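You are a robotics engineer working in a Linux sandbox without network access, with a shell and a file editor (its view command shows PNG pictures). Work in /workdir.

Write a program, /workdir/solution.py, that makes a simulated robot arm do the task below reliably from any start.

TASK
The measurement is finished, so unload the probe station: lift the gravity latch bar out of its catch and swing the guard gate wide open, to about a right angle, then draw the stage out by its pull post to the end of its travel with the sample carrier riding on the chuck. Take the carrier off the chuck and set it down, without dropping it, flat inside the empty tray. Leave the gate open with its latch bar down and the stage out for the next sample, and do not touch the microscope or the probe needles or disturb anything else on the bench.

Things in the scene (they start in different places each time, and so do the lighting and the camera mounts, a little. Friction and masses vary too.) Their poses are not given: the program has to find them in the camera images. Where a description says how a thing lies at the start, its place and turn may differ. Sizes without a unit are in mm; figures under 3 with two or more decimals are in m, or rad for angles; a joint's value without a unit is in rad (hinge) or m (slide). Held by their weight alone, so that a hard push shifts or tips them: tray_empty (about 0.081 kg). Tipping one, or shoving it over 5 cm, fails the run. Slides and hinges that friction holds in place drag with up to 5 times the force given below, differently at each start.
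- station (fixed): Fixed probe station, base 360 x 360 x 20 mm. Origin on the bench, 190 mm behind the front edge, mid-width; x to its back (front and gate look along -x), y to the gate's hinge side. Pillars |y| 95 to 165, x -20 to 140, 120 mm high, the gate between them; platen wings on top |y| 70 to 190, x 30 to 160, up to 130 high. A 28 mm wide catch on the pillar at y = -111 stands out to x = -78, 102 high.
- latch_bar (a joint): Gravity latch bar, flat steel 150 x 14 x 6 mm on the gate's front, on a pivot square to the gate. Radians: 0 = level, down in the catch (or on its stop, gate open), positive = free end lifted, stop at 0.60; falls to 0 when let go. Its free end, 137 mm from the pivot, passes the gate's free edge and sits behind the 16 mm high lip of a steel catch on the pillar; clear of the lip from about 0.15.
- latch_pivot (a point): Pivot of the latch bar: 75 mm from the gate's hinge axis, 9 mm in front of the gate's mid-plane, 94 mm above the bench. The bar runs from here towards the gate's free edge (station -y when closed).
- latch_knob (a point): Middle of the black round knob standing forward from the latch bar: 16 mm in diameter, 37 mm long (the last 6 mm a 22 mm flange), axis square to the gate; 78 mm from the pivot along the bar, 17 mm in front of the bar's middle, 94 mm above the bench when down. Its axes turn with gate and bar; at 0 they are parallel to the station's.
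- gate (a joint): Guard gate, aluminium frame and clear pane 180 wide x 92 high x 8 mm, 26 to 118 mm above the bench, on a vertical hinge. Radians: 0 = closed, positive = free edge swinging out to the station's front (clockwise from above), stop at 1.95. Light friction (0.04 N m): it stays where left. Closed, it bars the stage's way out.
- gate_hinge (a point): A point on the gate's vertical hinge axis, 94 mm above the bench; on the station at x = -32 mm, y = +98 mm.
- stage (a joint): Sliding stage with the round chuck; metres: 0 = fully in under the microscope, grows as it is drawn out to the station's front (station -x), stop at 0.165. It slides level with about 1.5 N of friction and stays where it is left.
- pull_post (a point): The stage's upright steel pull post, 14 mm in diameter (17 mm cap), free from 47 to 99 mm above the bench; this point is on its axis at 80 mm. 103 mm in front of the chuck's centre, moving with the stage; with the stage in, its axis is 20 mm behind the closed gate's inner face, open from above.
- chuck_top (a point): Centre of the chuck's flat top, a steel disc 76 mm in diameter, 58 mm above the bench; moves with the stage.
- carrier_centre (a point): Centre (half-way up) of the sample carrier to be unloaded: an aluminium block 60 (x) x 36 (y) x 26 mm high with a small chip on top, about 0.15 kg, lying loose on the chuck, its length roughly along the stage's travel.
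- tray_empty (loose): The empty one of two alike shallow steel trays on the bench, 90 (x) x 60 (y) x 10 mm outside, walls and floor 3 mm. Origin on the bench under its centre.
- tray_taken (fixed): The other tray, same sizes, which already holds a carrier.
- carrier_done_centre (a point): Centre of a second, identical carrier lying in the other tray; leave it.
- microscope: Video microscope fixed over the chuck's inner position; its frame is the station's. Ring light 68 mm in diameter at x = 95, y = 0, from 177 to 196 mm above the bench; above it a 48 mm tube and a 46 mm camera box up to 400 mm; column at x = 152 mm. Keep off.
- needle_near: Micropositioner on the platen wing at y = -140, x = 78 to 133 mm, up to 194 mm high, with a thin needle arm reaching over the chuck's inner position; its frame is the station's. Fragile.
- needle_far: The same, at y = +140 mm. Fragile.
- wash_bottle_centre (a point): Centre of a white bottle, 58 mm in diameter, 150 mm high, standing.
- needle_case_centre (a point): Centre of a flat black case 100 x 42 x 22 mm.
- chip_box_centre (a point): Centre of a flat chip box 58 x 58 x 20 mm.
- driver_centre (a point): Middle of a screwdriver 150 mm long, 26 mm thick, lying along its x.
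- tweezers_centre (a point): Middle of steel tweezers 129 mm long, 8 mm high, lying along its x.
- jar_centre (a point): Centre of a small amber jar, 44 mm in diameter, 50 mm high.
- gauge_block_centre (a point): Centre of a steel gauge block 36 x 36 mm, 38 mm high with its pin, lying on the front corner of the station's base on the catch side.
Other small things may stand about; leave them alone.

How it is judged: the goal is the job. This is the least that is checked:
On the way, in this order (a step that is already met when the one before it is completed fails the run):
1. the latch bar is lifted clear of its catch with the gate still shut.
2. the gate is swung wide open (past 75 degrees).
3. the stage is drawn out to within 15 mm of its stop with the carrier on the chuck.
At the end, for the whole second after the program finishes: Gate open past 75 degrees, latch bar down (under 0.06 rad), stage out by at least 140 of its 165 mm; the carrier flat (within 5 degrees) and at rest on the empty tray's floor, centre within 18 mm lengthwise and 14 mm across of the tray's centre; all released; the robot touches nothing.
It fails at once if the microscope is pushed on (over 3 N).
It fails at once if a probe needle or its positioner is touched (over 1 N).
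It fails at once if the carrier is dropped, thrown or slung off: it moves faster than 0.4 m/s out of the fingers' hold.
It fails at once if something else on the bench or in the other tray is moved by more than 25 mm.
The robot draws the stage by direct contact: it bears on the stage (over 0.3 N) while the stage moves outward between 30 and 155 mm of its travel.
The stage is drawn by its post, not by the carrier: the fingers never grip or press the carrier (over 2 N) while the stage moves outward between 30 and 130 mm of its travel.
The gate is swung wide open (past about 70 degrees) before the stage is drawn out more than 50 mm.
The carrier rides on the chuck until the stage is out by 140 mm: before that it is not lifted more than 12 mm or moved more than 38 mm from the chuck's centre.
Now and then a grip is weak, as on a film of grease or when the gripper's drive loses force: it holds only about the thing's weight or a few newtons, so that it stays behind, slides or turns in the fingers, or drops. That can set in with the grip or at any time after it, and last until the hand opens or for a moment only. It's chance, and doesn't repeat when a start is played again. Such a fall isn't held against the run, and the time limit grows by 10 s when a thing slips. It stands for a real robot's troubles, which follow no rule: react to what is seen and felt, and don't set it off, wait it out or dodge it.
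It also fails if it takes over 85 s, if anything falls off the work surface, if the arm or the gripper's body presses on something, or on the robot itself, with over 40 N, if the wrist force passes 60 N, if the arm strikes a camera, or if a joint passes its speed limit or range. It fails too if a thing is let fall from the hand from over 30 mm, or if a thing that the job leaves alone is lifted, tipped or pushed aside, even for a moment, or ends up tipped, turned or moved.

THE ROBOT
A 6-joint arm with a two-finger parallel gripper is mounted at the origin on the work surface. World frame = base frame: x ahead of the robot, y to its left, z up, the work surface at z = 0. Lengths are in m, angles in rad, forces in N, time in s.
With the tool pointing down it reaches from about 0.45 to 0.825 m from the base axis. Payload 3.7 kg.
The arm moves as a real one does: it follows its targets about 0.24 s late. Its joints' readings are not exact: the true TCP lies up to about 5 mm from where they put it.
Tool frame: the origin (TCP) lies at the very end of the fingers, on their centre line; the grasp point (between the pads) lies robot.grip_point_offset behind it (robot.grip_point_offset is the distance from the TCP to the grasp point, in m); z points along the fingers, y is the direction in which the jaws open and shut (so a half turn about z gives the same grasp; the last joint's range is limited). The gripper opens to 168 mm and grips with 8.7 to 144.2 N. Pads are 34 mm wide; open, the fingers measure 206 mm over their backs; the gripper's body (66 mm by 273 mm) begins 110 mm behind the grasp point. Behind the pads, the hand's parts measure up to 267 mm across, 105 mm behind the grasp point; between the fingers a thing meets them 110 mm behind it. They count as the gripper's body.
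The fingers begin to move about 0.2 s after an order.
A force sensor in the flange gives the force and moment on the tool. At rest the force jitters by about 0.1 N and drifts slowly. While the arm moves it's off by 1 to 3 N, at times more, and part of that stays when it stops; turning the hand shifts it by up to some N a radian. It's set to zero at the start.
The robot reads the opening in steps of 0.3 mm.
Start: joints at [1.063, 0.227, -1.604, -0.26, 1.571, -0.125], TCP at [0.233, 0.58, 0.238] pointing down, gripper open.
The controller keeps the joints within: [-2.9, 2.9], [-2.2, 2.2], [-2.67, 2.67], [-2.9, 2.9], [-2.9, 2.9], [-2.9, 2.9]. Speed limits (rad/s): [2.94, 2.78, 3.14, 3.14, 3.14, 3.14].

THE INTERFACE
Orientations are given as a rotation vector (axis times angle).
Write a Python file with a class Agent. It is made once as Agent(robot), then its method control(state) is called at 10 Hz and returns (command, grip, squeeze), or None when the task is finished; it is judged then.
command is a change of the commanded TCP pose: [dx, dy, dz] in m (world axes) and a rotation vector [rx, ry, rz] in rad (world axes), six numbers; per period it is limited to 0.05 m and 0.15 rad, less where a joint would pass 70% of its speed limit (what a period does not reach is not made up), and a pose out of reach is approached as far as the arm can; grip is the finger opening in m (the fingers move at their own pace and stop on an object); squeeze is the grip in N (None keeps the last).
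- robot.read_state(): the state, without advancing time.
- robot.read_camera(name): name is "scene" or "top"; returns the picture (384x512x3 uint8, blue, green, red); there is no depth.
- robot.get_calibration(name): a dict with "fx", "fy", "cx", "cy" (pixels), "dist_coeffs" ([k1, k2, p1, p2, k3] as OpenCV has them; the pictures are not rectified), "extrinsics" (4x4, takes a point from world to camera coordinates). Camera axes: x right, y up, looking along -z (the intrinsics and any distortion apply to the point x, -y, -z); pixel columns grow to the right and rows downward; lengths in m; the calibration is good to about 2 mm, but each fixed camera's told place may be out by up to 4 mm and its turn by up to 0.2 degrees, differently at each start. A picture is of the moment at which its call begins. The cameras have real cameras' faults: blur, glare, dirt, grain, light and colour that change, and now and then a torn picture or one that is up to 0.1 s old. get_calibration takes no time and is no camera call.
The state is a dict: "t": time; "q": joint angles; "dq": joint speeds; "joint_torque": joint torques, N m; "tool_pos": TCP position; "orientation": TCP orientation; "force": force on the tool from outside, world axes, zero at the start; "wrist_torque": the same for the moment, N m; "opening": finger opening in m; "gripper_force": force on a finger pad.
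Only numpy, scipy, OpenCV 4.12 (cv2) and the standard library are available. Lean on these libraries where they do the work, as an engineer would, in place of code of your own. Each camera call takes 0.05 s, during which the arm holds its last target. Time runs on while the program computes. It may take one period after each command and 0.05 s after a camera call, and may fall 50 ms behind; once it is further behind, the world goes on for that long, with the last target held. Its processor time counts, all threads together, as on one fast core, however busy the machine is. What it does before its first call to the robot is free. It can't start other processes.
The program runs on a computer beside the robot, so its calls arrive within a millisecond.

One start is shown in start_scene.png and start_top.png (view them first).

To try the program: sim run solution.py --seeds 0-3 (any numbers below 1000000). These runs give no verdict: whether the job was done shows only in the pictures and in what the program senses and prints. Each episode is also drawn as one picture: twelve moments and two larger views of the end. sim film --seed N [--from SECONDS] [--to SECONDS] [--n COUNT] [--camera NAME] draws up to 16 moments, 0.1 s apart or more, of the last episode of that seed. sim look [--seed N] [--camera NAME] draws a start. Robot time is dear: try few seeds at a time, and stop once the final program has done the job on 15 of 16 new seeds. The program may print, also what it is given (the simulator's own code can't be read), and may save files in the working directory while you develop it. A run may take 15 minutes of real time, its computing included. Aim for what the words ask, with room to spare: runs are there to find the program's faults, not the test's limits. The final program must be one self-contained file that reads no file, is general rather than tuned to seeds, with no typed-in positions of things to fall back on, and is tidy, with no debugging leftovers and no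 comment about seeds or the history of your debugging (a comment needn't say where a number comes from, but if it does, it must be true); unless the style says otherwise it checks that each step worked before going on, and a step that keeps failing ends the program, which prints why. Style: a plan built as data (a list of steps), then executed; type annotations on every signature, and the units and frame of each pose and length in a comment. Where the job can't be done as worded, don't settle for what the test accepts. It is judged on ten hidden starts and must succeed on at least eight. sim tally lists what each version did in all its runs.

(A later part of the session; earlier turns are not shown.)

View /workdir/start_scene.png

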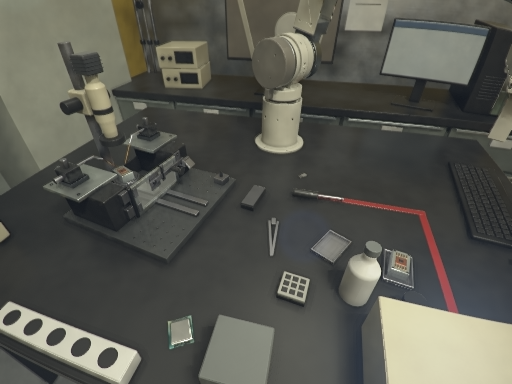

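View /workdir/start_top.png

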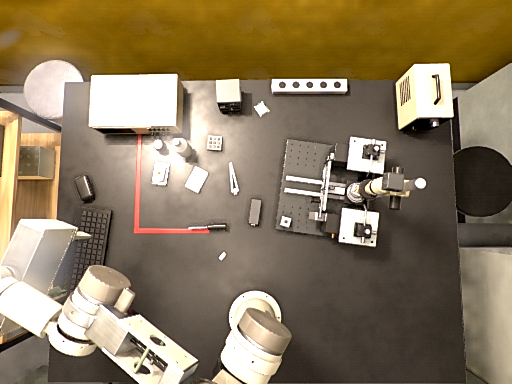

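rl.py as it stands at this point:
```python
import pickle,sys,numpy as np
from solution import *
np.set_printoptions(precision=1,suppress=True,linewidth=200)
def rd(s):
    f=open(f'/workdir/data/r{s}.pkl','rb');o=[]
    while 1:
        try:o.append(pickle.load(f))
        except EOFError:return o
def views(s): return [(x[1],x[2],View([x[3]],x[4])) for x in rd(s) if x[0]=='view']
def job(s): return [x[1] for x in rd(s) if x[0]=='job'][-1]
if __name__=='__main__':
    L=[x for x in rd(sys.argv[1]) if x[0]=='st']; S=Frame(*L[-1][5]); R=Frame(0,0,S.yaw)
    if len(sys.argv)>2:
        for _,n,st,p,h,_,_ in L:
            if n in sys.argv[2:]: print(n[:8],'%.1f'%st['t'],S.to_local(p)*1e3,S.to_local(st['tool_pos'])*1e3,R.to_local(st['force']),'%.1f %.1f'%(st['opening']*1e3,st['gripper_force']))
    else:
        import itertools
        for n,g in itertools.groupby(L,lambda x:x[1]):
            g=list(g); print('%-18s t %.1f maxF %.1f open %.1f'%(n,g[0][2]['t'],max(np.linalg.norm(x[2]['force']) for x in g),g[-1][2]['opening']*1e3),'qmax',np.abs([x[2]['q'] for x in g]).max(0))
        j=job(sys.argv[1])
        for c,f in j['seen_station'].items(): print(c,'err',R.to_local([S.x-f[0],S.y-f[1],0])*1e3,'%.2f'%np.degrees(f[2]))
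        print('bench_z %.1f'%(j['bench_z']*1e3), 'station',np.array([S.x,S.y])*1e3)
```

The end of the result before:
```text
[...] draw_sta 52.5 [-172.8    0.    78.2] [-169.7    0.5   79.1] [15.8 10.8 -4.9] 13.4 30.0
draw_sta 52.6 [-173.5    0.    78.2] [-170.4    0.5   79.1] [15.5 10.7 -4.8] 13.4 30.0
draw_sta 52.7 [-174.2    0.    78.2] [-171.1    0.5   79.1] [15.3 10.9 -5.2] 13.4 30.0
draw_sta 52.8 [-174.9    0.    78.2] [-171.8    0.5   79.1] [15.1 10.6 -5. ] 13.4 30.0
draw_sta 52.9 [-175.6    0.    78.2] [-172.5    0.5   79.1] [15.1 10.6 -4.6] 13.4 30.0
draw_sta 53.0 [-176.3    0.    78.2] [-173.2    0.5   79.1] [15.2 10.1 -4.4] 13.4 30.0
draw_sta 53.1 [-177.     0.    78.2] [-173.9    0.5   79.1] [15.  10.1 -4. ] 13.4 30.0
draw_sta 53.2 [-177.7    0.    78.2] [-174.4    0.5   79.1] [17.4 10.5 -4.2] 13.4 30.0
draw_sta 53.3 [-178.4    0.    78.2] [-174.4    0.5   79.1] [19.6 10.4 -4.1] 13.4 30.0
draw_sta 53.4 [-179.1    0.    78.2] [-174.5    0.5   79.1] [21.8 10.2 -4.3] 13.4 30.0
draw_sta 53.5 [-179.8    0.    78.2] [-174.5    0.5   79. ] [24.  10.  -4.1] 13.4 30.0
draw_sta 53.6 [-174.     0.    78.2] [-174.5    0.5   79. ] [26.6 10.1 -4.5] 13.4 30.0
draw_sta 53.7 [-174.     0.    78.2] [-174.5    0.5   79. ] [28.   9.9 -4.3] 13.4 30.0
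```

```bash
cd /workdir; python3 rl.py 105 grip_post draw_stage | tail -62 | cut -c1-90; python3 rl.py 105 feel_latch_bar grip_knob| tail -16; cat > t6.py <<'E'
from rl import *
rows=[]
for s in sys.argv[1:]:
    j=job(s); o=[]
    vs=views(s); k=[i for i,v in enumerate(vs) if v[0]=='scene'][1]
    for c,t,V in vs[k-1:k+1]:
        f=Frame(*j['seen_station'][c])
        o.append(V.sample(V.image,f.to_world(plane(-.22,.03,-.1,.15,.084,.0005))))
        if c=='top': a=find_gate_angle(V,f); print(s,a,support(V,GATE,gate_frame(f,a)))
    rows.append(np.hstack(o))
cv2.imwrite('/tmp/a.png',np.vstack(rows).astype('u1'))
E
python3 t6.py 0 105
```

View /tmp/a.png

View /workdir/pics/film_17_105.png

```text
grip_pos 38.0 [-8.   0.  86.4] [ -8.4   0.9 118.8] [ 6.1 -0.3  0.6] 37.1 0.0
grip_pos 38.1 [-8.   0.  80.4] [ -8.4   0.8 108.6] [ 5.5 -0.   0. ] 37.1 0.0
grip_pos 38.2 [-8.   0.  78.2] [-8.6  0.6 98.7] [ 6.3 -0.3 -0.1] 37.1 0.0
grip_pos 38.3 [-8.   0.  78.2] [-8.8  0.4 89.9] [ 6.  -0.7 -0.3] 37.1 0.0
grip_pos 38.4 [-8.   0.  78.2] [-9.   0.1 83.7] [ 5.8  0.  -0.3] 37.1 0.0
grip_pos 38.5 [-8.   0.  78.2] [-8.8  0.1 80.7] [ 5.9 -0.3  0.2] 37.1 0.0
grip_pos 38.6 [-8.   0.  78.2] [-8.3  0.3 80.1] [ 5.4 -0.6  0.7] 37.1 0.0
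grip_pos 38.7 [-8.   0.  78.2] [-8.   0.5 80. ] [ 5.3 -0.   0.7] 37.1 0.0
grip_pos 38.8 [-8.   0.  78.2] [-8.   0.5 79.7] [ 5.6 -0.2  0.8] 37.1 0.0
grip_pos 38.9 [-8.   0.  78.2] [-8.1  0.4 79.3] [5.9 0.1 0.5] 27.4 0.0
grip_pos 39.0 [-8.   0.  78.2] [-8.4  0.8 79.2] [11.2 13.7 -6. ] 13.7 27.8
grip_pos 39.1 [-8.   0.  78.2] [-8.5  0.9 79.1] [7.6 3.1 0.5] 13.4 30.0
draw_sta 39.2 [-8.7  0.  78.2] [-8.5  0.9 79.1] [7.4 3.3 0.3] 13.4 30.0
draw_sta 39.3 [-10.6   0.   78.2] [-8.5  0.9 79.1] [7.2 3.7 0.3] 13.4 30.0
draw_sta 39.4 [-13.7  -0.   78.2] [-8.5  0.8 79.1] [8.  5.7 1.3] 13.4 30.0
draw_sta 39.5 [-17.9   0.   78.2] [-8.6  0.8 79.1] [12.6  9.2 -1.1] 13.4 30.0
draw_sta 39.6 [-23.    0.   78.2] [-10.    0.8  79.1] [12.6  9.1 -0.2] 13.4 30.0
draw_sta 39.7 [-29.    0.   78.2] [-12.8   0.8  79.1] [12.4 10.2 -0.9] 13.4 30.0
draw_sta 39.8 [-35.7  -0.   78.2] [-16.7   0.8  79.1] [12.6  9.1 -1.2] 13.4 30.0
draw_sta 39.9 [-43.   -0.   78.2] [-21.5   0.8  79.1] [13.3  9.1 -1.3] 13.4 30.0
draw_sta 40.0 [-50.9   0.   78.2] [-27.1   0.8  79.1] [12.7  8.6 -2.1] 13.4 30.0
draw_sta 40.1 [-59.1  -0.   78.2] [-33.6   0.8  79. ] [12.8  9.2 -1.9] 13.4 30.0
draw_sta 40.2 [-67.8   0.   78.2] [-40.7   0.8  79.1] [12.8  9.2 -2.4] 13.4 30.0
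draw_sta 40.3 [-76.6   0.   78.2] [-48.3   0.8  79. ] [13. 10. -3.] 13.4 30.0
draw_sta 40.4 [-85.5   0.   78.2] [-56.4   0.8  79. ] [13.   9.4 -3.8] 13.4 30.0
draw_sta 40.5 [-94.4   0.   78.2] [-64.9   0.8  79. ] [12.8  9.8 -3.9] 13.4 30.0
draw_sta 40.6 [-103.2    0.    78.2] [-73.6   0.8  79. ] [13.3 10.  -4.3] 13.4 30.0
draw_sta 40.7 [-111.9    0.    78.2] [-82.4   0.8  79. ] [12.3  9.7 -4.7] 13.4 30.0
draw_sta 40.8 [-120.1    0.    78.2] [-91.3   0.8  79. ] [12.9 10.5 -4.2] 13.4 30.0
draw_sta 40.9 [-128.     0.    78.2] [-100.1    0.8   79. ] [12.7 10.1 -4.8] 13.4 30.0
draw_sta 41.0 [-135.3    0.    78.2] [-108.7    0.8   79. ] [12.6 10.1 -5.7] 13.4 30.0
draw_sta 41.1 [-142.     0.    78.2] [-117.     0.8   79. ] [12.1 10.1 -5.7] 13.4 30.0
draw_sta 41.2 [-148.     0.    78.2] [-125.     0.8   79. ] [12.6 10.4 -6.7] 13.4 30.0
draw_sta 41.3 [-153.1    0.    78.2] [-132.4    0.8   79. ] [12.5 11.  -6.9] 13.4 30.0
draw_sta 41.4 [-157.3    0.    78.2] [-139.2    0.8   79. ] [12.2 11.3 -7.1] 13.4 30.0
draw_sta 41.5 [-160.4    0.    78.2] [-145.3    0.8   79. ] [12.3 11.1 -8.2] 13.4 30.0
draw_sta 41.6 [-162.3    0.    78.2] [-150.6    0.8   79. ] [12.  10.9 -8.1] 13.4 30.0
draw_sta 41.7 [-163.     0.    78.2] [-154.9    0.8   79. ] [11.9 11.7 -9.3] 13.4 30.0
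draw_sta 41.8 [-163.     0.    78.2] [-158.3    0.8   79. ] [12.5 11.3 -9.5] 13.4 30.0
draw_sta 41.9 [-163.     0.    78.2] [-160.5    0.8   79. ] [11.5 11.3 -9.8] 13.4 30.0
draw_sta 42.0 [-163.7    0.    78.2] [-161.7    0.8   79. ] [11.8 11.6 -9.6] 13.4 30.0
draw_sta 42.1 [-164.4    0.    78.2] [-162.2    0.8   79. ] [12.  11.7 -9.2] 13.4 30.0
draw_sta 42.2 [-165.1    0.    78.2] [-162.5    0.8   79. ] [12.2 11.9 -9.1] 13.4 30.0
draw_sta 42.3 [-165.8    0.    78.2] [-163.     0.8   79. ] [12.3 11.8 -9.2] 13.4 30.0
draw_sta 42.4 [-166.5    0.    78.2] [-163.7    0.8   79. ] [12.4 11.4 -8.9] 13.4 30.0
draw_sta 42.5 [-167.2    0.    78.2] [-164.4    0.8   79. ] [12.6 11.1 -9.1] 13.4 30.0
draw_sta 42.6 [-167.9    0.    78.2] [-165.     0.8   79. ] [13.1 12.  -9.5] 13.4 30.0
draw_sta 42.7 [-168.6    0.    78.2] [-165.7    0.8   79. ] [12.4 12.  -9.7] 13.4 30.0
draw_sta 42.8 [-169.3    0.    78.2] [-166.4    0.8   79. ] [12.5 12.1 -9. ] 13.4 30.0
draw_sta 42.9 [-170.     0.    78.2] [-167.1    0.8   79. ] [12.4 11.7 -8.9] 13.4 30.0
draw_sta 43.0 [-170.7    0.    78.2] [-167.8    0.8   79. ] [12.4 11.6 -8.7] 13.4 30.0
draw_sta 43.1 [-171.4    0.    78.2] [-168.5    0.8   79. ] [12.  12.  -8.9] 13.4 30.0
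draw_sta 43.2 [-172.1    0.    78.2] [-169.2    0.8   79. ] [12.4 11.4 -9.6] 13.4 30.0
draw_sta 43.3 [-172.8    0.    78.2] [-169.9    0.8   79. ] [ 12.5  12.  -10. ] 13.4 30.0
draw_sta 43.4 [-173.5    0.    78.2] [-170.6    0.8   79. ] [12.2 11.8 -9.7] 13.4 30.0
draw_sta 43.5 [-174.2    0.    78.2] [-171.3    0.8   79. ] [12.6 12.2 -9.5] 13.4 30.0
draw_sta 43.6 [-174.9    0.    78.2] [-172.     0.8   79. ] [11.9 11.9 -9.6] 13.4 30.0
draw_sta 43.7 [-175.6    0.    78.2] [-172.7    0.8   79. ] [12.3 11.6 -9.3] 13.4 30.0
draw_sta 43.8 [-176.3    0.    78.2] [-173.4    0.8   79. ] [12.2 12.  -9.5] 13.4 30.0
draw_sta 43.9 [-177.     0.    78.2] [-174.     0.7   79. ] [ 15.8  14.3 -12.2] 13.4 30.0
draw_sta 44.0 [-173.5    0.    78.2] [-174.     0.6   79.1] [ 23.8  23.6 -25.5] 13.4 30.0
draw_sta 44.1 [-173.5    0.    78.2] [-174.     0.5   79.2] [ 29.7  30.  -34. ] 13.4 30.0
grip_kno 17.0 [-65.  -55.   80.2] [-64.9 -54.6  80.9] [ 0.1 -1.1  0.5] 34.0 0.0
grip_kno 17.1 [-65.  -55.   80.2] [-65.1 -54.6  80.8] [ 0.1 -1.   0.4] 34.0 0.0
grip_kno 17.2 [-65.  -55.   80.2] [-65.2 -54.7  80.8] [ 0.2 -1.   0.5] 34.0 0.0
grip_kno 17.3 [-65.  -55.   80.2] [-65.2 -54.7  80.8] [ 0.3 -1.   0.2] 24.3 0.0
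grip_kno 17.4 [-65.  -55.   80.2] [-65.4 -54.2  81. ] [ 2.2  3.4 -1.7] 21.0 15.0
grip_kno 27.4 [-168.9   21.    80.2] [-171.7   22.4   87.9] [ 1.   0.5 -0.5] 34.0 0.0
grip_kno 27.5 [-167.2   19.1   80.2] [-171.6   22.4   83.7] [ 0.6  0.8 -0.3] 34.0 0.0
grip_kno 27.6 [-167.2   19.1   80.2] [-170.8   22.2   82. ] [ 0.6  1.2 -0. ] 34.0 0.0
grip_kno 27.7 [-167.2   19.1   80.2] [-169.4   21.3   81.5] [0.4 0.6 0.5] 34.0 0.0
grip_kno 27.8 [-167.2   19.1   80.2] [-168.2   20.2   81.1] [0.5 1.  0.5] 34.0 0.0
grip_kno 27.9 [-167.2   19.1   80.2] [-167.7   19.7   81. ] [0.6 0.8 0.5] 34.0 0.0
grip_kno 28.0 [-167.2   19.1   80.2] [-167.6   19.6   80.9] [0.4 0.7 0.4] 34.0 0.0
grip_kno 28.1 [-167.2   19.1   80.2] [-167.6   19.5   80.9] [0.1 1.  0.3] 34.0 0.0
grip_kno 28.2 [-167.2   19.1   80.2] [-167.6   19.5   80.8] [0.4 1.  0.3] 34.0 0.0
grip_kno 28.3 [-167.2   19.1   80.2] [-167.6   19.5   80.8] [0.5 0.9 0.4] 24.3 0.0
grip_kno 28.4 [-167.2   19.1   80.2] [-167.6   19.4   80.8] [0.3 0.9 0.4] 21.0 15.0
0 1.6305227575011978 0.8865053653717041
105 1.6226051401920685 0.8877282738685608
```

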